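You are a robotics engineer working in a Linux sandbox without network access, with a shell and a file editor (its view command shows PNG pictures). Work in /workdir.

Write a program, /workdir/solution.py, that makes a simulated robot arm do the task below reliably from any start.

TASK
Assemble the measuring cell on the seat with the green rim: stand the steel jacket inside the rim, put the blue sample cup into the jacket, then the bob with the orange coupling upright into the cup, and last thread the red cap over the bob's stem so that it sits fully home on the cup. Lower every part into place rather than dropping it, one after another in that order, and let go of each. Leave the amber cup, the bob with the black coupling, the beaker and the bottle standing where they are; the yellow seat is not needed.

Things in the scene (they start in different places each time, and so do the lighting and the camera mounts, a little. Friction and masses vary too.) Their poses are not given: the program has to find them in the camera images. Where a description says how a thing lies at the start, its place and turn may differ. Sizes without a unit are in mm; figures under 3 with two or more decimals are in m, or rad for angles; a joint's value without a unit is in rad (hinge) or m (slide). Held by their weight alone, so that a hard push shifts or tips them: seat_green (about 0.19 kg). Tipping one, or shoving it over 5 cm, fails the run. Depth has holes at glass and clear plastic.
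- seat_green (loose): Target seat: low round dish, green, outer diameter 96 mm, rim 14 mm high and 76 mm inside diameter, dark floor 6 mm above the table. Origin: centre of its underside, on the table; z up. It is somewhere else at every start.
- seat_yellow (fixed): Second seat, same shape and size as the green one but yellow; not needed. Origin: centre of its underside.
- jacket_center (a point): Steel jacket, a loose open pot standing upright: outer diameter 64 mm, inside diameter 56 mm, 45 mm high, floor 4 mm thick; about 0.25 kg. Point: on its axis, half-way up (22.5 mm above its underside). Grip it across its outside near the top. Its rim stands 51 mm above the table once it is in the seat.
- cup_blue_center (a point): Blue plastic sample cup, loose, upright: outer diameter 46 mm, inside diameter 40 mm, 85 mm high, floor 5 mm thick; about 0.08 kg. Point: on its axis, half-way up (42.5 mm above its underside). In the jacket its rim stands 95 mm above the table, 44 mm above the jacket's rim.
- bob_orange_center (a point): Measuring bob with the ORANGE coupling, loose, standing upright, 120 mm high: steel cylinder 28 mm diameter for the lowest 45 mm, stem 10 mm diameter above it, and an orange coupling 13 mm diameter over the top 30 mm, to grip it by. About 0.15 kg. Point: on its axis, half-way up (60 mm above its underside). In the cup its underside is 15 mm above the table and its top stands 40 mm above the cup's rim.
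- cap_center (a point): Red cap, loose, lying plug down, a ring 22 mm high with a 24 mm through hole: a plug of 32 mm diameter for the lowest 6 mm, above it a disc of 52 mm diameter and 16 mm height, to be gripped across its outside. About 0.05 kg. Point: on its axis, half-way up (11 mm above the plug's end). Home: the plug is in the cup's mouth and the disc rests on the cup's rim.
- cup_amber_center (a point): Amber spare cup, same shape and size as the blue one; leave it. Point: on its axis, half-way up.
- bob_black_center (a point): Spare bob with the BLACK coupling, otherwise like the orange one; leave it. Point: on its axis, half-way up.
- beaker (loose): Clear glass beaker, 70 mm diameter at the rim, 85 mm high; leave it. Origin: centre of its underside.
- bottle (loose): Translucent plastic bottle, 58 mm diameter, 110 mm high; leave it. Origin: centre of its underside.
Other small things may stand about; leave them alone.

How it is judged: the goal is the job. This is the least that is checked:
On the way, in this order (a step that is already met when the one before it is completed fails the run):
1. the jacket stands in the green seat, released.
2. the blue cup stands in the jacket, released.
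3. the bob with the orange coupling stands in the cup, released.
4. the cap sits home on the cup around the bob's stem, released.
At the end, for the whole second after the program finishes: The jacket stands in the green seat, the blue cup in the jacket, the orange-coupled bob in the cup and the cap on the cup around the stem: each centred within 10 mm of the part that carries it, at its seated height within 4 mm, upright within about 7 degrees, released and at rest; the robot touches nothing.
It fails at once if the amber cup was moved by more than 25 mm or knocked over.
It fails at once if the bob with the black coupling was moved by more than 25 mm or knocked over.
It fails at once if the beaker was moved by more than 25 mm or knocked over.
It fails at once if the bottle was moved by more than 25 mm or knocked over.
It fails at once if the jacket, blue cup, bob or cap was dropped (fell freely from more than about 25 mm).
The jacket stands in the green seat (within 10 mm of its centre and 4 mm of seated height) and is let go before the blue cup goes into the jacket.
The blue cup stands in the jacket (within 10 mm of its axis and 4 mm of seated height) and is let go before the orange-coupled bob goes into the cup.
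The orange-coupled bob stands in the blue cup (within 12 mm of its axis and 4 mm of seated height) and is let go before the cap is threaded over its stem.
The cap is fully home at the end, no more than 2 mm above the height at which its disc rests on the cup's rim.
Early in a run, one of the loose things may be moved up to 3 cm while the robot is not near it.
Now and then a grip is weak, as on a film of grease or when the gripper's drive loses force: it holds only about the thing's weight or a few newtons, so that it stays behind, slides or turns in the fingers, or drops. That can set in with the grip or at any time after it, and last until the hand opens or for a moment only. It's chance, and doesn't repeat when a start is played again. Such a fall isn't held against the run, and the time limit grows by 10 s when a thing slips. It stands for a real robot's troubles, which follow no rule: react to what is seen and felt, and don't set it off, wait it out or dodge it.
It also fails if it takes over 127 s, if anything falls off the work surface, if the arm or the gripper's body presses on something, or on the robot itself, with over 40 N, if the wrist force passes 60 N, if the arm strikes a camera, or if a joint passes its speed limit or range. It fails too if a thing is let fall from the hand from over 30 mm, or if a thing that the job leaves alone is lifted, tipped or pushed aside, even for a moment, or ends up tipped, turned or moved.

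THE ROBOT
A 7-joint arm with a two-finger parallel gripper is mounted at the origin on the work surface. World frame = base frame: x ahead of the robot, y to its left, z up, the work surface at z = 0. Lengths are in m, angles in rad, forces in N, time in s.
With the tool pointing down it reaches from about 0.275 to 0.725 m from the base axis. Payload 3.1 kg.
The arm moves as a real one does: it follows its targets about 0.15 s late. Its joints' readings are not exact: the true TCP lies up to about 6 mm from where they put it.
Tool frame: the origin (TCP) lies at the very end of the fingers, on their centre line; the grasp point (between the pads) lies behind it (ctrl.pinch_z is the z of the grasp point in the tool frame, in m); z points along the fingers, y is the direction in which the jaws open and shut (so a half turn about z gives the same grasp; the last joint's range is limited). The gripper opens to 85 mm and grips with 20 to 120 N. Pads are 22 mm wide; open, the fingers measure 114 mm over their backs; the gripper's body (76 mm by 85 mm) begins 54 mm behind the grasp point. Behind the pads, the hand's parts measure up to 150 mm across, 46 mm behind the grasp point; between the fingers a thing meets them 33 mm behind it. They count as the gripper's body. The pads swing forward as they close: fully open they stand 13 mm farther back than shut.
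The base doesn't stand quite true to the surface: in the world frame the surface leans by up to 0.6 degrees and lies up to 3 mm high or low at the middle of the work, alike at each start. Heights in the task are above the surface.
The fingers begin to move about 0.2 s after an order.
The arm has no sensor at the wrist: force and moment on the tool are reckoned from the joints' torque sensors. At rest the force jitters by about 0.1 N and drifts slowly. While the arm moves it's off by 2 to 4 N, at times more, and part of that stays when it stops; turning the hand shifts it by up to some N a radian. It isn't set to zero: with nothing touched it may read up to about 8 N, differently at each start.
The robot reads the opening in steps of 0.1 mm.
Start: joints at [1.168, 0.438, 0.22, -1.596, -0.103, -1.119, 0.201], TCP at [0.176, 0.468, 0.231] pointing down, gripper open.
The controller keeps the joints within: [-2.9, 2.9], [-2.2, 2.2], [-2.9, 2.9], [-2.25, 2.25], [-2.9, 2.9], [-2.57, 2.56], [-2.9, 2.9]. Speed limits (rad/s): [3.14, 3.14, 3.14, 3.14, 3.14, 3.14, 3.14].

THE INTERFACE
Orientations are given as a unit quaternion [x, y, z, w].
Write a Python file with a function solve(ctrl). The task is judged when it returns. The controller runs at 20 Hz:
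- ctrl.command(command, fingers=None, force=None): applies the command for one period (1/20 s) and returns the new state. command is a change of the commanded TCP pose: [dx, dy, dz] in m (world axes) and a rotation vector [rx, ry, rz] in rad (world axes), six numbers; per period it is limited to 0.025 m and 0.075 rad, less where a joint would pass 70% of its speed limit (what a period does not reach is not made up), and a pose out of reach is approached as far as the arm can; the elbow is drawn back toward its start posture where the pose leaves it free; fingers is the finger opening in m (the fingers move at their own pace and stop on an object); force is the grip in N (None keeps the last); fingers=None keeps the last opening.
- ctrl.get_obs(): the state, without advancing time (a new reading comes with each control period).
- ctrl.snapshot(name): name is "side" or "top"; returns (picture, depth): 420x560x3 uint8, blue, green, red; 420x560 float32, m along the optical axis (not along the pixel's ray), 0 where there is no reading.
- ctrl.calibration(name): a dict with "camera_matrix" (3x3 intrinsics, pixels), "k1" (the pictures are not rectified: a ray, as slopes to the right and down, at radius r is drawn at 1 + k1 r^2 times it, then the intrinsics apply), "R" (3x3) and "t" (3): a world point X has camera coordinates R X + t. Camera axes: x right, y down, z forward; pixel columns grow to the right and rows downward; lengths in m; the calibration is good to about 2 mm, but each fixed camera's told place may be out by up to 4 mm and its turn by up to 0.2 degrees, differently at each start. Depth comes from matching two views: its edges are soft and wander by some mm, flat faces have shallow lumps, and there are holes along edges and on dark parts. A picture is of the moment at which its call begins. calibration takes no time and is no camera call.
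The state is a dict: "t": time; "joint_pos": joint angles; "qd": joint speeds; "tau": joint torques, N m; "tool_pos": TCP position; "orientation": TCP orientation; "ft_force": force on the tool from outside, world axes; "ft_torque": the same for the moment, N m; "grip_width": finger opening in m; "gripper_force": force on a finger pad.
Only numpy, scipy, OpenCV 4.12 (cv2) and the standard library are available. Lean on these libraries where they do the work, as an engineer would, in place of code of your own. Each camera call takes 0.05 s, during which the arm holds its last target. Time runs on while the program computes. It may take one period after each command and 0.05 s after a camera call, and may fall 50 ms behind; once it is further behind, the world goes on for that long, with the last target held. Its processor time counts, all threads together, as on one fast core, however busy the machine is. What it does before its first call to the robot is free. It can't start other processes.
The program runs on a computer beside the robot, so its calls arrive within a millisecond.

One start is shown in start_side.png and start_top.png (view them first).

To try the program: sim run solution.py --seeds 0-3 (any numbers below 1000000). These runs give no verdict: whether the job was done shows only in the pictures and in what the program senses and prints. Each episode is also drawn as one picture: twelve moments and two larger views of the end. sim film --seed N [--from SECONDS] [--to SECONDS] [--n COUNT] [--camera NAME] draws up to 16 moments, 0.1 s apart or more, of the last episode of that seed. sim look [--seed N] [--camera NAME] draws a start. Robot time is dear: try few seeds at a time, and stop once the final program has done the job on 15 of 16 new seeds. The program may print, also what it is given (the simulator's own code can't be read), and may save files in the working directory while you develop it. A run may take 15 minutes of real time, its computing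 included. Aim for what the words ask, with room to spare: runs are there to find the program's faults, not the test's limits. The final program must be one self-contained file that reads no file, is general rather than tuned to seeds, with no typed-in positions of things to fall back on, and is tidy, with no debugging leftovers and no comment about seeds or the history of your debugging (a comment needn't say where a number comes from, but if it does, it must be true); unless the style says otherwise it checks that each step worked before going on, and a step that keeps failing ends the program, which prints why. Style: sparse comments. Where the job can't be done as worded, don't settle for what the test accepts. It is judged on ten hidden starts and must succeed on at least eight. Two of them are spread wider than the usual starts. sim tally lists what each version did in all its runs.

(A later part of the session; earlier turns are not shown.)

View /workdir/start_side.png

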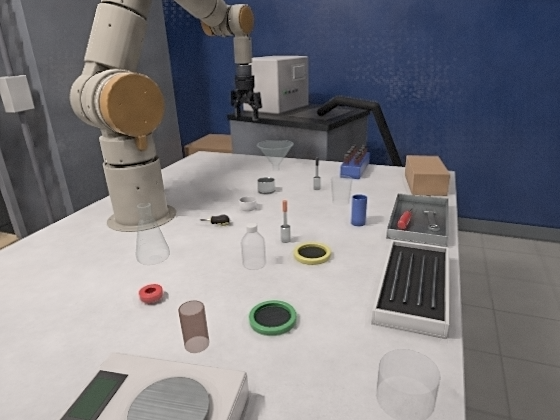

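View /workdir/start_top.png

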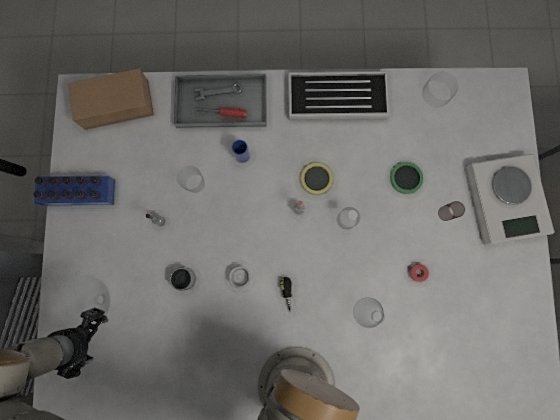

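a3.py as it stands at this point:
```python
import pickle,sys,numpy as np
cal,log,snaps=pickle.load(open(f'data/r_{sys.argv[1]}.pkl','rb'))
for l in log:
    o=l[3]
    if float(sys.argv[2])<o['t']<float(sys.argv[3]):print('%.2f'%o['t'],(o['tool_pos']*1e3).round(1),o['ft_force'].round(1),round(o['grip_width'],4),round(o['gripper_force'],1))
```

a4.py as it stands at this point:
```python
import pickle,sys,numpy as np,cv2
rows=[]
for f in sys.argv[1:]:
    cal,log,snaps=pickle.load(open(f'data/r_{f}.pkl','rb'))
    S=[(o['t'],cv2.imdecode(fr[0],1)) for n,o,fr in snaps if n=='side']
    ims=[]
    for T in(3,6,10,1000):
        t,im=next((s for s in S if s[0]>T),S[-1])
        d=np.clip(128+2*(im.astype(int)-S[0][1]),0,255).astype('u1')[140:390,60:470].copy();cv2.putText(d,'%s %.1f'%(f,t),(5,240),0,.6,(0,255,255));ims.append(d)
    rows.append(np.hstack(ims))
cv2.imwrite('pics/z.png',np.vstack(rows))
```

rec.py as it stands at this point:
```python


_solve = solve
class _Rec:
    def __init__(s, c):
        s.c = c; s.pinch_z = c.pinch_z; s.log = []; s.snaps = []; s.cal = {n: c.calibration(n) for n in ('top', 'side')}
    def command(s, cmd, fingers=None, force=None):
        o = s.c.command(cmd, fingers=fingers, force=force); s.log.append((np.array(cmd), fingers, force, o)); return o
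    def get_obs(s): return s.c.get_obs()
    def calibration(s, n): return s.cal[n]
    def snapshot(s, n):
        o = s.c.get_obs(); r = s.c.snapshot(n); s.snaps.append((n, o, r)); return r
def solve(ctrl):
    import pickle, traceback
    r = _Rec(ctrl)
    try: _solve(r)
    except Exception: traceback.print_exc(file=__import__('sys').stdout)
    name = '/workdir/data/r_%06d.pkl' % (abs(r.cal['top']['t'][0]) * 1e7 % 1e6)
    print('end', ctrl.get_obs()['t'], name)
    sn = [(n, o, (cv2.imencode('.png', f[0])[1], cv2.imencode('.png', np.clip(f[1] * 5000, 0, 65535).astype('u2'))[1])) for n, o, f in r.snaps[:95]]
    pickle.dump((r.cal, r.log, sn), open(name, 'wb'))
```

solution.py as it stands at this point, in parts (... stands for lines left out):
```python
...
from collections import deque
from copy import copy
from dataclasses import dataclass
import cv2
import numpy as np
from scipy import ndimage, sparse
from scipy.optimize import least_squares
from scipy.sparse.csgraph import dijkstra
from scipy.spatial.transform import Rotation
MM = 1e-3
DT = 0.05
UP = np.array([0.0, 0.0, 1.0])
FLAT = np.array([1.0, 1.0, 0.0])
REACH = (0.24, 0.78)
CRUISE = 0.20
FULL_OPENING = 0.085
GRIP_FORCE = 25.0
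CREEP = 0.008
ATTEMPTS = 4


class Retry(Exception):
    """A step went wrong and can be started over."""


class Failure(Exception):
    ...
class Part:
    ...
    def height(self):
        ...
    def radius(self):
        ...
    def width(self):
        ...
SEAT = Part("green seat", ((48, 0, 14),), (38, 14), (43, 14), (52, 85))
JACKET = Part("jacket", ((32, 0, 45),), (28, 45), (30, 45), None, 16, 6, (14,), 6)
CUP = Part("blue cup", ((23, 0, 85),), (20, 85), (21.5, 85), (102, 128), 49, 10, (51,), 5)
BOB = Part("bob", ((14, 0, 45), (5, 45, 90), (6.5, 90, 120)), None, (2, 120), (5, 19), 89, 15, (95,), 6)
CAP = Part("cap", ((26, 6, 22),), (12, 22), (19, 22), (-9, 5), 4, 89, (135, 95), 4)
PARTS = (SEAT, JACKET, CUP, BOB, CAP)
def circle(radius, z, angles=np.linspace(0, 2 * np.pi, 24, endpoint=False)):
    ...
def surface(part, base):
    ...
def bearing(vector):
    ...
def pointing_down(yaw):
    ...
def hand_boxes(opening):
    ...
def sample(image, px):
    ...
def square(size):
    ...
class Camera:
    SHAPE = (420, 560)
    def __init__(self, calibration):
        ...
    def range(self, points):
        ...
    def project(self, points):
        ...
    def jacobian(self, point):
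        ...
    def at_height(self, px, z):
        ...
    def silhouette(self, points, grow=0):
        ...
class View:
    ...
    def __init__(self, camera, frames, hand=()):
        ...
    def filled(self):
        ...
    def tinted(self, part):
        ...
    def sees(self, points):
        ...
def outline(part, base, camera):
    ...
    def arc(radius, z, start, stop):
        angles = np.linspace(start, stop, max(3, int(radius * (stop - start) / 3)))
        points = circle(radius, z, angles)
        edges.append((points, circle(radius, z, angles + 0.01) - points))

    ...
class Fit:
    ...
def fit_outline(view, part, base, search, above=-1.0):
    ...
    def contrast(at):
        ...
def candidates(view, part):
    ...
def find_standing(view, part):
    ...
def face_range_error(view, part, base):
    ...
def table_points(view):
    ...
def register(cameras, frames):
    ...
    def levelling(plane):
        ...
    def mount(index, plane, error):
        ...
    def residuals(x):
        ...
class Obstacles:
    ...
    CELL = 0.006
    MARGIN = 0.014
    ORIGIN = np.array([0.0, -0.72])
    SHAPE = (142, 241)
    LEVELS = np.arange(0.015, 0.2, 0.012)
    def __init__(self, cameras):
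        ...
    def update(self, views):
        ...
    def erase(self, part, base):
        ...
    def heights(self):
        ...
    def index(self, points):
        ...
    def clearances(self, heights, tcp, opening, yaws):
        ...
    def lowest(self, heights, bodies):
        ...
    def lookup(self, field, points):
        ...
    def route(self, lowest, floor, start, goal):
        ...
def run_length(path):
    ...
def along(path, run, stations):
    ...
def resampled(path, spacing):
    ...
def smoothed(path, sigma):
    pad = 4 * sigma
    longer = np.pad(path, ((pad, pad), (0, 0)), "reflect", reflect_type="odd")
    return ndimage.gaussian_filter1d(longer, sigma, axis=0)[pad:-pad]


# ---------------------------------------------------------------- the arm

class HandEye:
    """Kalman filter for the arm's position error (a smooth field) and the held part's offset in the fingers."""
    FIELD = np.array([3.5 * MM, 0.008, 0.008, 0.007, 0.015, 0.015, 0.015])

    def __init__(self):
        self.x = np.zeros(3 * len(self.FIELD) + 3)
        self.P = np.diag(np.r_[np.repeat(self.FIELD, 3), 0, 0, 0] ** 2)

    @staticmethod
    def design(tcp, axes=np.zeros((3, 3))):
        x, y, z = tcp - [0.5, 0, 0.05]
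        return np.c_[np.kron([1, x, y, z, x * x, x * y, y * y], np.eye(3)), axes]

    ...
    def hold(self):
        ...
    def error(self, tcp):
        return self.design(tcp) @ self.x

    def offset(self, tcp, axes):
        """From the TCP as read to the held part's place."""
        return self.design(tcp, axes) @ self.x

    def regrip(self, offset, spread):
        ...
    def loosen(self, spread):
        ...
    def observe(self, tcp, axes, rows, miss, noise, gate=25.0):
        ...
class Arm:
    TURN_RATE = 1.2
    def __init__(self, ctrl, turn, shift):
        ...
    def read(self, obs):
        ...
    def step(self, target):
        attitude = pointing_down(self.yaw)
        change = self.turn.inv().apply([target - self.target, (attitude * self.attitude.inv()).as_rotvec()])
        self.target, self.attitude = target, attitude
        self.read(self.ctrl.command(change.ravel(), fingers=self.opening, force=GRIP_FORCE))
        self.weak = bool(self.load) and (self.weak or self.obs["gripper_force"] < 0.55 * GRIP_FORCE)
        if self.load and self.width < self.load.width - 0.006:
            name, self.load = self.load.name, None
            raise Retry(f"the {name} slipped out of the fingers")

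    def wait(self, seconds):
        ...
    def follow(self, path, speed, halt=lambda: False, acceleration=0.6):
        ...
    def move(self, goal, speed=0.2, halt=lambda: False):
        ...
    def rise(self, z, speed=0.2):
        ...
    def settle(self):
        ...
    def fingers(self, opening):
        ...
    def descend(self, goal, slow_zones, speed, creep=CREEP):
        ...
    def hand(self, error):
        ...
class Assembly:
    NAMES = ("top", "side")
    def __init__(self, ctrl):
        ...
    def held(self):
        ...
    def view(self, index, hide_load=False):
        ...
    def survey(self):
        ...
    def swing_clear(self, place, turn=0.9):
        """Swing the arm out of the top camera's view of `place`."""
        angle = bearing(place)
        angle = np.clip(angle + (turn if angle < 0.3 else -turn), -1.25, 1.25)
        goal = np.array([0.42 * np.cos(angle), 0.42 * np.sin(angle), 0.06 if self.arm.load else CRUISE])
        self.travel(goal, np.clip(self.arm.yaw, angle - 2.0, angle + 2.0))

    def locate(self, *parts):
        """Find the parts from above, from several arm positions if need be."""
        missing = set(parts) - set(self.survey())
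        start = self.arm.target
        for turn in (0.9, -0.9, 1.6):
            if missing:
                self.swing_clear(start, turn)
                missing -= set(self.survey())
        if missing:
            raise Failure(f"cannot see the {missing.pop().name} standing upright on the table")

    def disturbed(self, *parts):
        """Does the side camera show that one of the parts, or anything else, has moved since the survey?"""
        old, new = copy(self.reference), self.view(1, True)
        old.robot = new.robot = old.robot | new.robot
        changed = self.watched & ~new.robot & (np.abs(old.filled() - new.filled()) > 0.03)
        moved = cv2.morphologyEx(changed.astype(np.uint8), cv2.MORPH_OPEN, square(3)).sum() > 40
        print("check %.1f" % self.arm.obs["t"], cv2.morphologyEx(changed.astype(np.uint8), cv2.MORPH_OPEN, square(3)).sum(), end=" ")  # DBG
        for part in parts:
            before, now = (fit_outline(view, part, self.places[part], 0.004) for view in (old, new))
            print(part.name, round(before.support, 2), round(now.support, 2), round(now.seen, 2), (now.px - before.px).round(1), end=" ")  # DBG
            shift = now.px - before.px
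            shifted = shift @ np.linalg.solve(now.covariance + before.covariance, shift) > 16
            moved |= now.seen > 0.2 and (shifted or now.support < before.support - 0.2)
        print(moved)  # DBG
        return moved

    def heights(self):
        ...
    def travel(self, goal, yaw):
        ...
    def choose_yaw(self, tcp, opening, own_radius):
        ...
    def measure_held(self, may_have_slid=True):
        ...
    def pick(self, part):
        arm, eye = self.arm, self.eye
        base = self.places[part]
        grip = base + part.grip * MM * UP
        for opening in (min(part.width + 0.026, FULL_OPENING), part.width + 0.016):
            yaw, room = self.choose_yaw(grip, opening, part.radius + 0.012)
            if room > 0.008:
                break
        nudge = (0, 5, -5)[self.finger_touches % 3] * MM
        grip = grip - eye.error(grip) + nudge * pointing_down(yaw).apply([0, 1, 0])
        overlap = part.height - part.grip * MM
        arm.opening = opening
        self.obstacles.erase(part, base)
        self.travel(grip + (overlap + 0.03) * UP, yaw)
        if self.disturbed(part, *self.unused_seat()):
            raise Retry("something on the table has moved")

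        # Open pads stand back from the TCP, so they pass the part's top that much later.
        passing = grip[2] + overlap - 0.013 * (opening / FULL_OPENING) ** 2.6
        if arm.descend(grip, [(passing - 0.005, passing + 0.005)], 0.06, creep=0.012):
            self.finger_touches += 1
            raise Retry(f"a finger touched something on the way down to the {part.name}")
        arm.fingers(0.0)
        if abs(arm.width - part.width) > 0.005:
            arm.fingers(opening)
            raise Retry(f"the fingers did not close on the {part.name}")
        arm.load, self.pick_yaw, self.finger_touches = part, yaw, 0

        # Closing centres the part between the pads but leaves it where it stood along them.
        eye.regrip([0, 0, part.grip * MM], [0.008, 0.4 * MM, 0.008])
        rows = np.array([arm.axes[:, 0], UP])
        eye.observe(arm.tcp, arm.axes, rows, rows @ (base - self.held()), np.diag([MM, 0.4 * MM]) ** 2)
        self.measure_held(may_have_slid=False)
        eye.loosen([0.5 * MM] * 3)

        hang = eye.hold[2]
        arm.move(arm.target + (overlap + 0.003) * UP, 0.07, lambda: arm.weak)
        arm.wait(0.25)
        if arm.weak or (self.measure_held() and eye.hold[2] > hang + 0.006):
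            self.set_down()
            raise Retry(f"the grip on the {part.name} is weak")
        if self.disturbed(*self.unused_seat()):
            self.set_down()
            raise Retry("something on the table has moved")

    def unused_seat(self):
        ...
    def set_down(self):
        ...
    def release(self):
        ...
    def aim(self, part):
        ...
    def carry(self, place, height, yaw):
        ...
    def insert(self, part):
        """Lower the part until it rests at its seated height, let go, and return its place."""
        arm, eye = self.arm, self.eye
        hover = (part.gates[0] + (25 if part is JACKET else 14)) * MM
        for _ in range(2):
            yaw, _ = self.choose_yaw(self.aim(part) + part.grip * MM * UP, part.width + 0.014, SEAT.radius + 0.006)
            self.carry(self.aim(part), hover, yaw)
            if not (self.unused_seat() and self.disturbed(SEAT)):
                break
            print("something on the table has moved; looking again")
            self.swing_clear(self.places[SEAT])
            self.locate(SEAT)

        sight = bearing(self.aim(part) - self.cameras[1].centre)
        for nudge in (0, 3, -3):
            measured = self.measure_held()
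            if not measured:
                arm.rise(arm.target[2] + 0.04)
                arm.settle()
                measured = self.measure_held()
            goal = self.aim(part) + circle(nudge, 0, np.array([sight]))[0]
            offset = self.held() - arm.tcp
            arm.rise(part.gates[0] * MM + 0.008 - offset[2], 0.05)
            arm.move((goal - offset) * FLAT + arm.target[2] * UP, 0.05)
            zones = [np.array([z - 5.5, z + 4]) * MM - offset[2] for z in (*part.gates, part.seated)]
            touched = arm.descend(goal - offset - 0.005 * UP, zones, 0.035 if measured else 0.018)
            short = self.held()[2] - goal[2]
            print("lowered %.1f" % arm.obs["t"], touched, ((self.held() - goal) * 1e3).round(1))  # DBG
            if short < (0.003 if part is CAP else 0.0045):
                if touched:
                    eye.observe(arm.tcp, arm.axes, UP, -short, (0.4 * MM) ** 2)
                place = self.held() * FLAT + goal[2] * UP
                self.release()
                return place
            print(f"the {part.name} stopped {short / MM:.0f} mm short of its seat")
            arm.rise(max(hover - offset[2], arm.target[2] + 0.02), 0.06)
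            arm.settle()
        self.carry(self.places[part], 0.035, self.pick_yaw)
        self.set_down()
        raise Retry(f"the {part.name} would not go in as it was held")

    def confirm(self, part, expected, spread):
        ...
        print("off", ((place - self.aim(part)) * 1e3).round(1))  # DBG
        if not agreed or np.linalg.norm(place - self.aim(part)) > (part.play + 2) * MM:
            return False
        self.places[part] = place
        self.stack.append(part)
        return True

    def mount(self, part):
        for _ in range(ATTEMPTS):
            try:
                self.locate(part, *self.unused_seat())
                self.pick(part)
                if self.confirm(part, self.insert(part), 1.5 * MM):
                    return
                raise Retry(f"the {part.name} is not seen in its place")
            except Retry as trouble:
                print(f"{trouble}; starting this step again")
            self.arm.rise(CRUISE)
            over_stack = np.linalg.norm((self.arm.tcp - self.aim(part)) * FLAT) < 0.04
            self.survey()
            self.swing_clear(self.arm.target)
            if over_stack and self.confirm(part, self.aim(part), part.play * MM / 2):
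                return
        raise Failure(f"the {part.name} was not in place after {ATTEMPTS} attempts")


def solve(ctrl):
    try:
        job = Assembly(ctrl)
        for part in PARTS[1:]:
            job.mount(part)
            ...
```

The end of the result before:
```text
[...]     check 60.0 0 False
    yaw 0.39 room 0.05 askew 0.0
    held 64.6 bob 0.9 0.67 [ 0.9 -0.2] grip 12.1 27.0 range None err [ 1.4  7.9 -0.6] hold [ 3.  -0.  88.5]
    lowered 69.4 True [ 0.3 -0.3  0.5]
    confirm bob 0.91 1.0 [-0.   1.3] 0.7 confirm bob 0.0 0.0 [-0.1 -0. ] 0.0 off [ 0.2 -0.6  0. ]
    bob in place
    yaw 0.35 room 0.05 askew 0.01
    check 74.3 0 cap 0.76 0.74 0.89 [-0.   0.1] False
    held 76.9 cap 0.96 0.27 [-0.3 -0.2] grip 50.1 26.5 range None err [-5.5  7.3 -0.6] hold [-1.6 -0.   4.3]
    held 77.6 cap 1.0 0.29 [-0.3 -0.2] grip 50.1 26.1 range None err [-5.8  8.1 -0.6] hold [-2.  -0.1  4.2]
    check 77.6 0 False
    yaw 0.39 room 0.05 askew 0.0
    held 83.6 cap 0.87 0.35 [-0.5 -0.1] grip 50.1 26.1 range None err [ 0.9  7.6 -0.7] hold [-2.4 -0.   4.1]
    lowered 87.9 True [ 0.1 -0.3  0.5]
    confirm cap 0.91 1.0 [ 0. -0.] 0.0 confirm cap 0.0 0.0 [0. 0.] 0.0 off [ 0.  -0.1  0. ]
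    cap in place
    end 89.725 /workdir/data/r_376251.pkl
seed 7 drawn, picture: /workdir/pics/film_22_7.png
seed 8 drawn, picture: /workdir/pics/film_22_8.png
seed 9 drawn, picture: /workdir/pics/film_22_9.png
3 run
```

```bash
cd /workdir; python3 a3.py 376154 62.9 64.4; echo; python3 a3.py 376154 73.8 74.9;echo;  python3 a3.py 146099 64.4 65.6; python3 a4.py 376154 249224 376251 146099; python3 - <<'E'
import pickle,glob,numpy as np
for f in glob.glob('data/r_*'):
    cal,log,snaps=pickle.load(open(f,'rb'))
    g=np.array([l[3]['gripper_force'] for l in log]);w=np.array([l[3]['grip_width'] for l in log]);t=np.array([l[3]['t'] for l in log]);c=np.array([l[1]==0 for l in log])
    m=c&(g<22)&(np.r_[1,abs(np.diff(w))]<.0004)&(np.convolve(g>22,np.ones(8))[:len(g)]>0)
    print(f,[(round(a,2),round(b,1),round(x*1e3)) for a,b,x in zip(t[m].tolist(),g[m].tolist(),w[m].tolist())][:14])
E
```

View /workdir/pics/z.png

```text
62.95 [ 547.8 -105.5   89.1] [ 1.1 -4.3 -0.4] 0.039 0.0
63.00 [ 547.8 -105.6   89. ] [ 1.1 -4.2 -0.2] 0.039 0.0
63.05 [ 547.7 -105.6   89. ] [ 1.2 -4.  -0.5] 0.0332 0.0
63.10 [ 547.7 -105.7   88.9] [ 1.2 -3.8 -0.4] 0.0258 0.0
63.15 [ 547.6 -105.7   88.9] [ 1.2 -3.8 -0.3] 0.0182 0.0
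63.20 [ 547.6 -105.9   88.9] [ 0.9 -5.   1. ] 0.0122 26.0
63.25 [ 547.6 -105.9   88.9] [ 1.1 -3.9  2.1] 0.0122 26.1
63.40 [ 547.5 -105.9   88.8] [ 1.5 -4.   2. ] 0.0122 26.2
63.45 [ 547.5 -105.9   88.8] [ 1.6 -4.3  0.8] 0.0125 15.1
63.50 [ 547.5 -105.9   88.8] [ 1.6 -4.4  0.9] 0.0125 12.7
63.55 [ 547.3 -105.6   88.8] [ 1.9 -4.5 -0.3] 0.0125 12.0
63.60 [ 546.4 -105.2   89.1] [ 1.1 -3.6 -1.6] 0.0125 11.8
63.65 [ 546.  -105.2   90.3] [ 0.8 -3.3 -0.9] 0.0125 11.5
63.70 [ 546.7 -105.5   91.9] [ 1.4 -3.1 -1. ] 0.0125 11.2
63.75 [ 547.3 -105.6   93.1] [ 1.4 -2.9 -1.2] 0.0125 10.9
63.80 [ 547.5 -105.6   93.9] [ 1.6 -2.7 -1.3] 0.0125 10.7
63.85 [ 547.6 -105.6   94.3] [ 1.3 -2.7 -1.2] 0.0125 10.5
63.90 [ 547.7 -105.6   94.4] [ 1.4 -2.6  0. ] 0.0125 10.6
63.95 [ 547.7 -105.6   94.4] [ 1.3 -2.6 -0.4] 0.0125 10.6
64.00 [ 547.7 -105.6   94.4] [ 1.2 -2.7 -0.1] 0.0125 10.6
64.05 [ 547.7 -105.6   94.4] [ 1.3 -2.6 -0.5] 0.0125 10.6
64.10 [ 547.7 -105.6   94.4] [ 1.3 -2.6 -0.3] 0.0125 10.6
64.15 [ 548.2 -105.6   94.3] [ 1.2 -2.6 -0.1] 0.0125 11.0
64.20 [ 549.2 -105.5   94.3] [ 1.9 -2.7  0.6] 0.0125 11.7
64.25 [ 549.7 -105.6   93.8] [ 1.7 -2.2  1.3] 0.0125 11.9
64.30 [ 549.6 -105.9   92.7] [ 1.  -2.6  0.5] 0.0125 12.2
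64.35 [ 549.6 -105.9   91.5] [ 0.9 -3.1  0.9] 0.0125 12.5

73.85 [ 547.  -105.2   88.9] [-0.7 -2.  -0.9] 0.0258 0.0
73.90 [ 546.8 -105.6   88.8] [-0.7 -2.5 -0.7] 0.0182 0.0
73.95 [ 546.7 -106.1   88.9] [-1.4 -2.4  2.3] 0.0122 26.2
74.00 [ 546.7 -106.3   88.9] [-0.5 -1.7  3.3] 0.0122 26.3
74.15 [ 546.6 -106.8   88.9] [ 0.1 -1.9  1.9] 0.0122 26.1
74.20 [ 546.8 -106.5   88.9] [-0.1 -2.3  2.7] 0.0122 26.2
74.25 [ 546.8 -106.4   88.8] [-0.5 -3.   3.3] 0.0122 26.3
74.30 [ 546.9 -106.2   88.9] [ 0.4 -3.4  0.7] 0.0122 26.2
74.35 [ 545.2 -105.6   89.4] [-0.1 -2.5 -3.8] 0.0122 25.7
74.40 [ 543.7 -105.4   92. ] [ 0.2 -2.3 -3.1] 0.0122 25.7
74.45 [ 543.6 -105.7   95.9] [ 0.7 -3.4 -3.2] 0.0122 25.7
74.50 [ 544.5 -106.1  100.3] [ 1.2 -3.3 -2.2] 0.0122 25.7
74.55 [ 545.7 -106.5  105. ] [ 0.9 -3.3 -1.4] 0.0122 25.7
74.60 [ 546.5 -106.4  109.2] [ 1.4 -3.8 -1.1] 0.0122 25.7
74.65 [ 546.8 -106.2  113. ] [ 0.5 -4.  -1.4] 0.0122 25.7
74.70 [ 547.  -106.1  116.4] [ 0.3 -3.4 -1.2] 0.0122 25.7
74.75 [ 547.3 -106.1  119.4] [ 0.5 -3.2 -1. ] 0.0122 25.7
74.80 [ 547.6 -106.1  121.4] [ 0.9 -3.4 -0.7] 0.0122 25.7
74.85 [ 547.6 -106.1  122.4] [ 1.3 -3.9 -1.1] 0.0122 24.9

64.42 [526.9 362.1  90.8] [ 0.8 -1.2 -0.4] 0.0332 0.0
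64.47 [526.9 362.1  90.8] [ 0.8 -1.3 -0.4] 0.0258 0.0
64.52 [526.9 362.1  90.7] [ 0.7 -1.3 -0.4] 0.0182 0.0
64.57 [526.9 361.9  90.8] [ 0.4 -2.7  0.6] 0.0122 26.0
64.62 [527.  362.   90.8] [ 0.8 -0.8  1.5] 0.0122 26.0
64.77 [527.  361.9  90.8] [ 0.3 -0.9  1.3] 0.0122 26.1
64.82 [527.  361.9  90.8] [ 0.4 -0.8  1.2] 0.0122 25.9
64.87 [526.9 361.9  90.7] [ 0.4 -0.9  0.3] 0.0127 5.4
64.92 [526.8 362.   90.7] [ 0.9 -1.  -0.2] 0.0127 4.8
64.97 [525.7 361.8  90.7] [ 1.1 -1.4 -0.5] 0.0127 4.5
65.02 [524.4 361.6  91.2] [ 0.9 -1.7 -1.5] 0.0127 4.4
65.07 [524.3 361.9  92.4] [ 1.4 -1.  -0.7] 0.0127 4.3
65.12 [524.5 362.   93.5] [ 1.  -0.7 -0.2] 0.0127 4.2
65.17 [524.6 362.   94.4] [ 0.8 -1.4 -0.2] 0.0127 4.2
65.22 [524.9 362.4  95.1] [ 0.9 -1.7 -0.4] 0.0127 4.1
65.27 [525.3 362.9  95.5] [ 0.9 -1.  -0.4] 0.0127 4.1
65.32 [525.8 362.8  95.5] [ 0.4 -1.1 -0.9] 0.0127 4.1
65.37 [526.4 362.6  95.7] [ 0.8 -0.9 -0.7] 0.0127 4.1
65.42 [526.8 362.4  95.9] [ 1.  -1.1 -0.9] 0.0127 4.1
65.47 [527.1 362.1  96. ] [ 0.8 -1.2 -0.3] 0.0127 4.1
65.52 [527.4 361.8  96. ] [ 0.9 -1.4 -0.5] 0.0127 4.1
65.57 [527.8 361.5  96. ] [ 0.5 -1.8  0.2] 0.0127 4.1
data/r_257470.pkl [(12.15, 12.0, 62), (12.2, 8.6, 62), (12.25, 8.1, 62), (12.3, 7.8, 62), (12.35, 7.0, 62), (12.4, 6.1, 62), (12.45, 5.2, 62)]
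data/r_376154.pkl [(63.45, 15.1, 12), (63.5, 12.7, 12), (63.55, 12.0, 12), (63.6, 11.8, 12), (63.65, 11.5, 12), (63.7, 11.2, 12), (63.75, 10.9, 12), (74.9, 14.9, 12), (74.95, 13.6, 12)]
data/r_249224.pkl []
data/r_376251.pkl []
data/r_359300.pkl []
data/r_146099.pkl [(54.77, 9.6, 13), (64.92, 4.8, 13), (64.97, 4.5, 13), (65.02, 4.4, 13), (65.07, 4.3, 13), (65.12, 4.2, 13), (65.17, 4.2, 13)]
data/r_218965.pkl []
data/r_269220.pkl []
```

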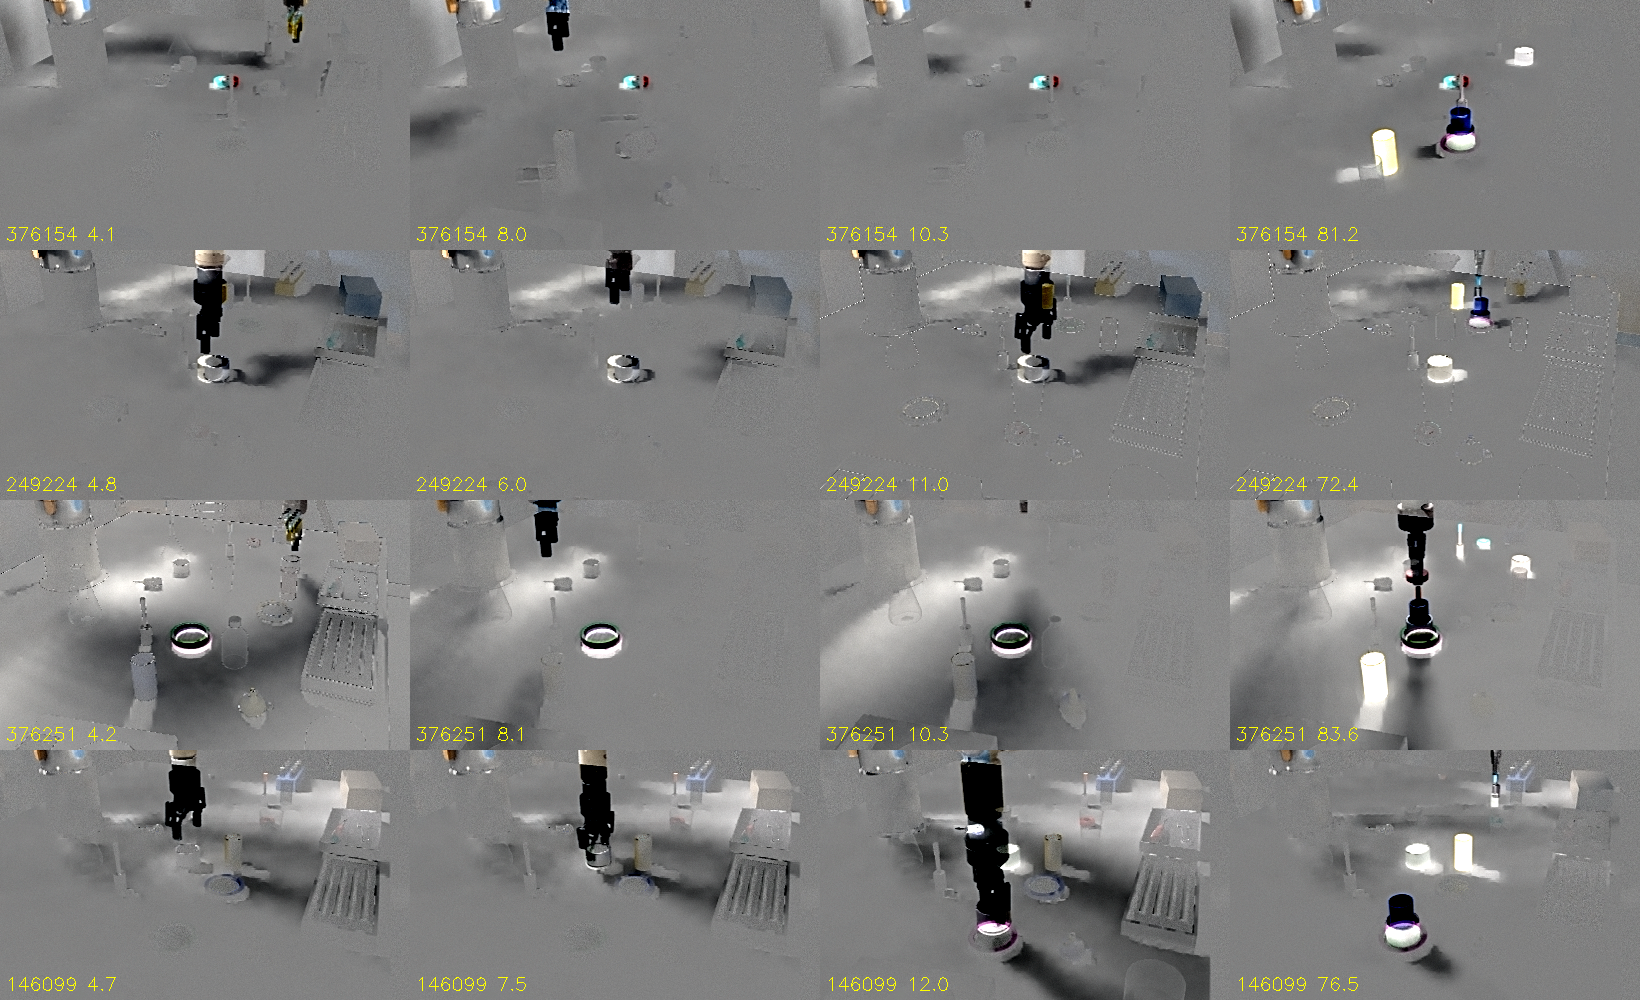

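```bash
cd /workdir; python3 - <<'E'
s=open('solution.py').read()
def rep(a,b):
    global s
    assert s.count(a)==1,a
    s=s.replace(a,b)
def block(a,b,new):
    global s
    i=s.index(a);j=s.index(b,i)
    s=s[:i]+new+s[j:]
rep("< 0.55 * GRIP_FORCE","< 0.8 * GRIP_FORCE")
rep("""0.015, 0.015, 0.015])
""","""0.015, 0.015, 0.015])
    BASE_TURN = 0.007   # the arm's usual error about its base axis, as measured with the cameras
""")
rep("""        return self.design(tcp) @ self.x
""","""        return self.offset(tcp, np.zeros((3, 3)))
""")
rep("        return self.design(tcp, axes) @ self.x\n","        return self.design(tcp, axes) @ self.x + self.BASE_TURN * np.cross(UP, tcp)\n")
rep("def design(tcp, axes=np.zeros((3, 3))):","def design(tcp, axes):")
rep("        self.obstacles.erase(part, base)\n","")
rep("""        grip = base + part.grip * MM * UP
""","""        grip = base + part.grip * MM * UP
        self.obstacles.erase(part, base)
""")
rep("""        hang = eye.hold[2]
""","""        self.reference.robot |= self.cameras[1].silhouette(surface(part, base), 5)
        hang = eye.hold[2]
""")
rep("max(3, int(radius * (stop - start) / 3))","max(8, int(radius * (stop - start) / 3))")
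block("    def locate(self","    def disturbed(",'''    def locate(self, *parts, everywhere=False):
        """Find the parts from above. `everywhere` also looks at what the arm now hides."""
        missing = set(parts) - set(self.survey())
        start = self.arm.target
        for turn in (0.9, -0.9, 1.6):
            if missing or everywhere:
                self.swing_clear(start, turn)
                missing, everywhere = missing - set(self.survey()), False
        if missing:
            raise Failure(f"cannot see the {missing.pop().name} standing upright on the table")

''')
rep("""            self.swing_clear(self.places[SEAT])
            self.locate(SEAT)
""","""            self.locate(SEAT, everywhere=True)
""")
block("    def mount(self, part)","def solve",'''    def mount(self, part):
        for attempt in range(ATTEMPTS):
            try:
                self.locate(part, *self.unused_seat(), everywhere=attempt > 0)
                self.pick(part)
                if self.confirm(part, self.insert(part), 1.5 * MM):
                    return
                raise Retry(f"the {part.name} is not seen in its place")
            except Retry as trouble:
                print(f"{trouble}; looking again")
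            self.arm.rise(CRUISE)
            if np.linalg.norm((self.arm.tcp - self.aim(part)) * FLAT) < 0.04:
                self.swing_clear(self.arm.target)
                if self.confirm(part, self.aim(part), part.play * MM / 2):
                    return
        raise Failure(f"the {part.name} was not in place after {ATTEMPTS} attempts")


''')
rep("ATTEMPTS = 4","ATTEMPTS = 5")
open('solution.py','w').write(s)
s=open('rec.py').read()
s=s.replace("r.snaps[:95]","(r.snaps if len(r.snaps)<95 else r.snaps[:60]+r.snaps[-34:])")
open('rec.py','w').write(s)
E
# fault injection: first confirmation always "fails" (tests the view from above); first lowering of jacket and cap is aimed 8 mm off
cat > inj.py <<'E'

_c=Assembly.confirm
def _confirm(self,part,e,spread):
    if spread==1.5*MM: return False
    return _c(self,part,e,spread)
Assembly.confirm=_confirm
_d=Arm.descend;_seen=set()
def _desc(self,goal,zones,speed,creep=CREEP):
    if self.load in (JACKET,CAP,BOB) and creep==CREEP and self.load not in _seen:
        _seen.add(self.load);o=np.array([.0095,0,0]);self.move(self.target+o,.05);goal=goal+o
    return _d(self,goal,zones,speed,creep)
Arm.descend=_desc
E
cat solution.py inj.py rec.py > dev_inj.py; cat solution.py rec.py > dev.py; sim run dev_inj.py --seeds 10; sim run dev.py --seeds 11-13
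```

```text
seed 10: stopped at 137.01 s: out of time (137.01 s, 0.2 s of it while the program computed)
  peaks (forces smoothed over 0.04 s; joint_speed as a share of its limit): {'wrist_N': 17.14, 'joint_speed': 0.35}
  printed:
    yaw 0.35 room 0.05 askew 0.0
    check 3.9 49 jacket 0.96 0.93 0.81 [ 0. -0.] green seat 0.85 0.85 0.95 [ 0.  -0.1] True
    something on the table has moved; looking again
    yaw 0.35 room 0.05 askew 0.0
    check 10.9 0 jacket 0.92 0.91 0.83 [ 0.1 -0.1] green seat 0.86 0.84 0.97 [-0. -0.] False
    held 13.7 jacket 0.97 0.49 [ 0.3 -0.2] grip 61.9 30.2 range None err [-2.1  4.5  0.2] hold [ 0.6 -0.  15.5]
    held 14.7 jacket 0.97 0.5 [ 0.1 -0.2] grip 61.9 29.9 range None err [-2.3  5.1  0.2] hold [ 0.8 -0.  15.3]
    check 14.7 0 green seat 0.85 0.87 0.84 [-0. -0.] False
    yaw 0.33 room 0.05 askew 0.0
    check 16.7 0 green seat 0.83 0.9 0.47 [0.  0.1] False
    held 16.7 jacket 0.93 0.53 [-0.1  0.5] grip 61.9 29.9 range None err [-3.4  3.6 -1.9] hold [ 1.  -0.  14.6]
    lowered 18.9 True [9.4 0.5 6.3]
    the jacket stopped 6 mm short of its seat
    held 19.8 jacket 0.91 0.52 [ 0.2 -0.1] grip 61.9 29.9 range None err [-3.   3.9 -1.7] hold [ 0.8 -0.  14.7]
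    lowered 22.9 True [-0.2 -0.3 -1.6]
    the jacket is not seen in its place; looking again
    confirm jacket 0.95 1.0 [-0.  -0.2] 0.4 confirm jacket 0.78 1.0 [-0.5  0.1] 0.4 off [-1.   2.5  0. ]
    jacket in place
    yaw 0.64 room 0.05 askew 0.01
    check 29.4 0 blue cup 0.95 0.94 0.78 [0. 0.] False
    held 32.4 blue cup 1.0 0.47 [-0.1 -0.2] grip 44.8 26.2 range 2.4 err [1.4 3.9 0.1] hold [-0.1 -0.  48.8]
    the grip on the blue cup is weak; looking again
    yaw 0.64 room 0.05 askew 0.01
    check 42.9 0 blue cup 0.96 0.93 0.78 [0.  0.1] False
    held 45.9 blue cup 1.0 0.47 [-0.1  0.1] grip 44.5 25.8 range 1.8 err [1.3 4.  0.2] hold [-0.1 -0.  48.8]
    held 46.9 blue cup 1.0 0.48 [0. 0.] grip 44.5 25.8 range 2.4 err [1.1 4.2 0.1] hold [-0.1 -0.1 49. ]
    check 46.9 0 False
    yaw 0.44 room 0.05 askew 0.01
    held 53.1 blue cup 0.68 0.51 [-0.7  0.6] grip 44.5 25.8 range None err [-3.5  1.1 -0.8] hold [-1.4 -0.1 50.1]
    lowered 57.5 True [ 0.1  0.3 -4. ]
    the blue cup is not seen in its place; looking again
    confirm blue cup 0.73 1.0 [ 0.  -0.6] 2.8 confirm blue cup 0.81 1.0 [-1.2  0.2] 2.8 off [-1.6  5.2  0. ]
    blue cup in place
    yaw 0.38 room 0.05 askew 0.01
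    check 64.1 0 bob 0.87 0.88 1.0 [ 0. -0.] False
    held 66.9 bob 0.95 0.63 [-0.2 -0.4] grip 12.1 26.3 range None err [-3.2  0.9  0.9] hold [-0.9 -0.  89.5]
    held 67.8 bob 0.96 0.65 [-0.  -0.4] grip 12.1 26.0 range None err [-3.3  1.   0.8] hold [-0.9 -0.  89.5]
    check 67.8 0 False
    yaw 0.39 room 0.05 askew 0.0
    held 69.6 bob 0.59 0.65 [-0.7  0.4] grip 12.1 26.0 unused
    held 70.6 bob 0.69 0.54 [ 0.1 -0.5] grip 12.1 26.0 range None err [-2.7 -0.4  0.3] hold [-0.7 -0.  89.4]
    lowered 73.6 True [10.1  0.7 79.4]
    the bob stopped 79 mm short of its seat
    held 74.3 bob 0.87 0.65 [-0.5 -0.4] grip 12.1 26.0 range None err [-2.8 -0.3  0.4] hold [-1.6 -0.  89.3]
    lowered 76.3 True [ 0.7  0.2 79.5]
    the bob stopped 79 mm short of its seat
    held 77.0 bob 0.73 0.66 [-0.4 -0.4] grip 12.1 26.0 range None err [-2.8 -0.4  0.4] hold [-1.9 -0.1 89.2]
    lowered 82.2 True [ 0.5  0.5 -0.1]
    the bob is not seen in its place; looking again
    confirm bob 0.8 1.0 [ 0.3 -0.1] 0.1 confirm bob 0.73 1.0 [-1.2  0.1] 1.1 off [0.4 2.6 0. ]
    bob in place
    yaw 0.06 room 0.02 askew 0.05
    check 91.2 0 cap 0.98 0.95 0.66 [ 0.1 -0.1] False
    held 93.7 cap 1.0 0.2 [-0.4 -0. ] grip 50.7 26.0 range None err [-1.2  5.7  0.5] hold [-0.4  0.   4.4]
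    held 94.5 cap 1.0 0.19 [-0.4 -0.4] grip 50.7 26.1 range None err [-1.2  6.1  0.4] hold [-0.8 -0.   4.2]
    check 94.5 9 False
    yaw 0.25 room 0.05 askew 0.01
    held 99.2 cap 0.9 0.33 [ 0.  -1.4] grip 50.7 26.1 range None err [-3.   0.   1.6] hold [-0.9 -0.1  3.2]
    lowered 101.0 True [10.   0.5 46.5]
    the cap stopped 46 mm short of its seat
    held 101.7 cap 0.91 0.24 [-0.2 -0.4] grip 50.7 26.1 range None err [-3.2  0.1  1.7] hold [-1.  -0.1  3.1]
    lowered 105.7 True [0.3 0.2 7.1]
    the cap stopped 7 mm short of its seat
    held 107.0 cap 1.0 0.3 [-0.1 -0. ] grip 50.7 26.1 range None err [-3.2 -0.1  1.8] hold [-1.1 -0.1  3.1]
    lowered 110.8 True [0.5 0.5 6.3]
    the cap stopped 6 mm short of its seat
    the cap would not go in as it was held; looking again
    yaw 0.06 room 0.018 askew 0.04
    check 126.7 9 cap 0.97 0.92 0.67 [ 0.  -0.1] False
    held 129.2 cap 0.75 0.18 [-0.3  0.1] grip 50.6 26.0 range None err [-1.1  5.8 -0.5] hold [-0.5  0.   4.8]
    held 129.9 cap 1.0 0.16 [-0.5 -0.4] grip 50.6 26.1 range None err [-1.1  5.9 -0.5] hold [-0.9 -0.   4.7]
    check 129.9 0 False
    yaw 0.25 room 0.05 askew 0.01
    held 134.7 cap 1.0 0.32 [-0.1 -0.1] grip 50.6 26.1 range None err [-3.4 -0.   1.7] hold [-1.1 -0.   4.6]
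seed 10 drawn, picture: /workdir/pics/film_23_10.png
1 run
seed 11: ran (86.63 s, 1.33 s of it while the program computed)
  peaks (forces smoothed over 0.04 s; joint_speed as a share of its limit): {'wrist_N': 9.77, 'joint_speed': 0.38}
  printed:
    yaw 0.66 room 0.033 askew 0.01
    check 5.2 254 jacket 0.81 0.44 0.82 [-2.8  4.5] green seat 0.85 0.78 1.0 [-0.  -0.1] True
    something on the table has moved; looking again
    yaw 0.64 room 0.05 askew 0.0
    check 11.6 0 jacket 0.81 0.81 0.82 [-0.1  0. ] green seat 0.77 0.81 1.0 [-0.  -0.1] False
    held 14.4 jacket 0.81 0.45 [ 0.2 -0.6] grip 64.3 28.9 range None err [ 1.7  4.9 -0.5] hold [ 0.4 -0.  17.3]
    held 15.3 jacket 0.9 0.46 [ 0.  -0.3] grip 64.3 28.3 range -0.4 err [ 1.5  5.2 -0.5] hold [ 0.5 -0.1 17.2]
    check 15.3 0 green seat 0.77 0.87 1.0 [-0.1 -0. ] False
    yaw 0.23 room 0.05 askew 0.0
    check 20.0 0 green seat 0.96 0.97 0.6 [-0.  0.] False
    held 20.0 jacket 0.87 0.54 [-0.5  0.1] grip 64.3 28.3 range None err [-2.3  5.2 -0.4] hold [-0.3 -0.1 17.4]
    lowered 23.0 True [0.4 0.  0.2]
    confirm jacket 0.82 1.0 [-0.2 -0.1] 0.3 confirm jacket 0.93 0.3 [-0.9  0.2] 2.7 off [-0.3  0.6  0. ]
    jacket in place
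    yaw 0.31 room 0.03 askew 0.01
    check 27.9 0 blue cup 0.95 0.95 0.79 [0.  0.1] False
    held 30.8 blue cup 1.0 0.46 [-0.1  0.4] grip 46.2 26.4 range 1.7 err [ 0.3  4.8 -0.2] hold [ 0.3  0.  48.5]
    held 31.9 blue cup 1.0 0.48 [-0.1  0.2] grip 46.2 25.7 range 2.1 err [ 0.3  5.  -0.2] hold [ 0.1 -0.  48.7]
    check 31.9 0 False
    yaw 0.23 room 0.05 askew 0.0
    held 35.1 blue cup 0.92 0.52 [-0.  -0.3] grip 46.2 25.8 range None err [-2.7  5.7 -0.1] hold [ 0.1 -0.  48.6]
    lowered 38.8 True [ 1.  -1.1  0.1]
    confirm blue cup 0.84 1.0 [ 0.1 -0.2] 0.3 confirm blue cup 0.69 0.21 [-0.6 -1. ] 0.9 off [ 1.2 -0.5  0. ]
    blue cup in place
    yaw 0.34 room 0.048 askew 0.0
    check 45.2 0 bob 0.78 0.8 1.0 [0. 0.] False
    held 48.0 bob 0.74 0.62 [-0.1  0. ] grip 12.1 26.5 range None err [-2.8  3.3  0. ] hold [ 0.1  0.  88.4]
    the grip on the bob is weak; looking again
    yaw 0.34 room 0.05 askew 0.0
    check 55.0 0 bob 0.79 0.74 1.0 [-0. -0.] False
    held 57.8 bob 0.8 0.62 [-0.3 -0.1] grip 12.2 26.5 range None err [-2.7  3.1  0.2] hold [-0.   0.  88.3]
    held 58.8 bob 0.89 0.63 [-0.  -0.2] grip 12.2 26.3 range None err [-2.8  3.2  0.2] hold [-0.  -0.  88.2]
    check 58.8 0 False
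    yaw 0.23 room 0.05 askew 0.0
    held 62.5 bob 0.81 0.65 [-0.   1.8] grip 12.2 26.3 range None err [-2.5  5.6 -0.6] hold [ 0.1  0.  89.3]
    lowered 67.8 True [ 0.5  0.2 -1.4]
    confirm bob 0.68 1.0 [-0.5 -0.3] 0.9 confirm bob 0.0 0.0 [-0.  -0.4] 0.0 off [-0.6 -0.1  0. ]
    bob in place
    yaw 0.25 room 0.05 askew 0.0
    check 71.9 0 cap 0.87 0.87 0.62 [-0.  -0.1] False
    held 74.5 cap 1.0 0.3 [-0.  -0.2] grip 51.0 26.1 range None err [-1.2  5.5 -0.2] hold [-1.4 -0.   3.9]
    held 75.2 cap 1.0 0.31 [-0.  -0.3] grip 51.0 26.1 range None err [-1.2  5.6 -0.2] hold [-1.5 -0.1  3.8]
    check 75.2 0 False
    yaw 0.23 room 0.05 askew 0.0
    held 77.4 cap 1.0 0.34 [-0.3 -0.2] grip 51.0 26.1 range None err [-3.   5.8  0.1] hold [-1.9 -0.1  3.6]
    lowered 82.3 False [ 0.1  0.  -5.8]
    confirm cap 0.81 1.0 [ 0.2 -0.1] 0.2 confirm cap 0.0 0.0 [0.1 0.1] 0.0 off [0.4 0.4 0. ]
    cap in place
    end 84.1667 /workdir/data/r_536637.pkl
seed 12: ran (65.18 s, 1.38 s of it while the program computed)
  peaks (forces smoothed over 0.04 s; joint_speed as a share of its limit): {'wrist_N': 11.33, 'joint_speed': 0.56}
  printed:
    yaw 0.24 room 0.034 askew 0.0
    check 4.5 285 jacket 0.93 0.94 0.81 [-0.  0.] green seat 0.83 0.82 1.0 [-0. -0.] True
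    something on the table has moved; looking again
    yaw 0.24 room 0.034 askew 0.0
    check 12.0 0 jacket 0.92 0.94 0.83 [0. 0.] green seat 0.83 0.82 1.0 [-0. -0.] False
    held 14.8 jacket 0.96 0.54 [ 0.3 -0.3] grip 62.2 30.9 range None err [-1.3  6.3  0. ] hold [ 0.  -0.  15.9]
    held 15.8 jacket 0.91 0.51 [ 0.2 -0.4] grip 62.2 28.8 range None err [-1.4  7.   0. ] hold [ 0.3 -0.1 15.7]
    check 15.8 0 green seat 0.83 0.82 1.0 [-0. -0.] False
    yaw 0.25 room 0.05 askew 0.0
    check 17.6 0 green seat 0.98 0.98 0.58 [0. 0.] False
    held 17.6 jacket 0.77 0.51 [-0.   0.6] grip 62.2 28.8 range None err [-0.2  5.3  0.1] hold [ 0.3 -0.  16.8]
    lowered 20.6 True [-0.3 -0.4 -0.9]
    confirm jacket 0.68 1.0 [ 0.  -0.1] 0.0 confirm jacket 0.0 0.0 [0.1 0. ] 0.0 off [-0.  -0.9  0. ]
    jacket in place
    yaw 1.1 room 0.015 askew 0.52
    check 25.1 0 blue cup 0.92 0.94 0.52 [-0.  -0.1] False
    held 28.1 blue cup 0.93 0.3 [-0.2  0.1] grip 45.5 26.5 range None err [-3.8  5.8  0.9] hold [ 1.8 -0.  48.3]
    held 29.1 blue cup 0.98 0.34 [0.  0.1] grip 45.5 25.7 range None err [-3.7  5.8  0.9] hold [ 1.7  0.  48.3]
    check 29.1 0 False
    yaw 0.4 room 0.05 askew 0.01
    held 33.6 blue cup 0.97 0.49 [0.3 0.2] grip 45.5 25.7 range 3.1 err [-0.4  5.4 -0.2] hold [ 2.5 -0.1 49.2]
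    lowered 37.5 True [ 0.4 -0.1 -1.9]
    confirm blue cup 0.91 1.0 [-0.  -0.2] 0.4 confirm blue cup 0.0 0.0 [ 0.2 -0.1] 0.0 off [0.3 0.1 0. ]
    blue cup in place
    yaw 0.39 room 0.05 askew 0.01
    check 47.8 0 bob 0.89 0.86 0.82 [ 0.  -0.1] False
    held 50.6 bob 0.48 0.45 [-3.6  2.6] grip 12.1 26.0 unused
    the grip on the bob is weak; looking again
    stopped: cannot see the bob standing upright on the table
    end 62.65 /workdir/data/r_400431.pkl
seed 13: ran (69.35 s, 1.2 s of it while the program computed)
  peaks (forces smoothed over 0.04 s; joint_speed as a share of its limit): {'wrist_N': 9.49, 'joint_speed': 0.55}
  printed:
    yaw 0.43 room 0.042 askew 0.01
    check 5.3 0 jacket 0.7 0.69 0.83 [-0.1  0. ] green seat 0.98 0.98 1.0 [-0. -0.] False
    held 8.1 jacket 0.75 0.4 [ 0.1 -1. ] grip 63.2 29.3 range -2.6 err [ 0.9  6.6 -0.4] hold [ 0.1 -0.  17.4]
    held 9.1 jacket 0.88 0.43 [ 0.1 -0.3] grip 63.2 28.6 range -2.1 err [ 0.9  6.5 -0.4] hold [ 0.2 -0.  17.1]
    check 9.1 0 green seat 0.98 0.98 1.0 [-0. -0.] False
    yaw 0.46 room 0.05 askew 0.01
    check 10.9 9 green seat 0.97 0.97 0.58 [-0.  0.] False
    held 10.9 jacket 0.73 0.44 [-0.3  0.5] grip 63.2 28.6 range -0.6 err [ 1.5  4.6 -1. ] hold [ 0.1  0.  17. ]
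    lowered 14.1 True [-0.4  0.1 -0.4]
    confirm jacket 0.81 1.0 [0.3 0.1] 0.2 confirm jacket 0.92 0.24 [ 0.5 -0.1] 0.7 off [ 0.3 -0.   0. ]
    jacket in place
    yaw 0.29 room 0.041 askew 0.01
    check 20.0 0 blue cup 0.88 0.85 0.9 [-0.  0.] False
    held 22.9 blue cup 0.93 0.49 [0.  0.5] grip 44.5 26.7 range None err [-1.9  2.7  0.1] hold [ 0.2  0.  48.4]
    held 24.0 blue cup 0.78 0.5 [-0.2 -0.5] grip 44.5 26.7 range None err [-2.4  4.3  0.2] hold [ 0.  -0.1 48.3]
    check 24.0 9 False
    yaw 0.46 room 0.05 askew 0.01
    held 29.4 blue cup 0.94 0.49 [0.6 0.5] grip 44.5 26.7 range 1.0 err [ 1.8  4.8 -1.2] hold [ 0.7 -0.1 49.2]
    lowered 33.3 True [ 0.2 -0.2 -2.6]
    confirm blue cup 0.85 1.0 [ 0.1 -0.3] 0.3 confirm blue cup 0.0 0.0 [ 0.2 -0.1] 0.0 off [ 0.6 -0.4  0. ]
    blue cup in place
    yaw 0.37 room 0.05 askew 0.01
    check 37.0 0 bob 0.85 0.87 1.0 [-0.  0.] False
    held 39.8 bob 0.79 0.62 [0.1 2.8] grip 12.1 26.4 range None err [ 0.6  5.6 -0. ] hold [ 0.4  0.  88.5]
    held 40.8 bob 0.88 0.63 [ 0.1 -0.2] grip 12.1 26.0 range None err [ 0.7  5.5 -0.1] hold [ 0.5  0.  88.5]
    check 40.8 0 False
    yaw 0.46 room 0.05 askew 0.01
    held 43.5 bob 0.93 0.62 [ 0.5 -0.3] grip 12.1 26.0 range None err [ 3.2  4.4 -0.5] hold [ 0.6  0.  88.5]
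    lowered 48.3 True [ 0.1 -0.3 -0.4]
    confirm bob 0.72 1.0 [0.1 1.1] 0.5 confirm bob 0.0 0.0 [-0.1  0. ] 0.0 off [ 0.3 -0.5  0. ]
    bob in place
    yaw -0.12 room 0.02 askew 0.18
    check 52.8 0 cap 0.84 0.83 0.85 [-0.1  0.1] False
    held 55.4 cap 0.0 0.0 [0. 0.] grip 50.4 26.1 unused
    held 56.1 cap 0.0 0.0 [0. 0.] grip 50.4 26.1 unused
    check 56.1 0 False
    yaw 0.46 room 0.05 askew 0.01
    held 61.0 cap 1.0 0.31 [-0.1 -0.2] grip 50.4 26.1 range None err [3.  4.4 0.1] hold [-0.4 -0.   3.5]
    lowered 65.2 True [ 0.1 -0.3  0.7]
    confirm cap 0.93 1.0 [ 0.1 -0.1] 0.1 confirm cap 0.0 0.0 [ 0.1 -0. ] 0.0 off [-0.   0.3  0. ]
    cap in place
    end 67.0417 /workdir/data/r_541144.pkl
seed 11 drawn, picture: /workdir/pics/film_26_11.png
seed 12 drawn, picture: /workdir/pics/film_26_12.png
seed 13 drawn, picture: /workdir/pics/film_26_13.png
3 run
```

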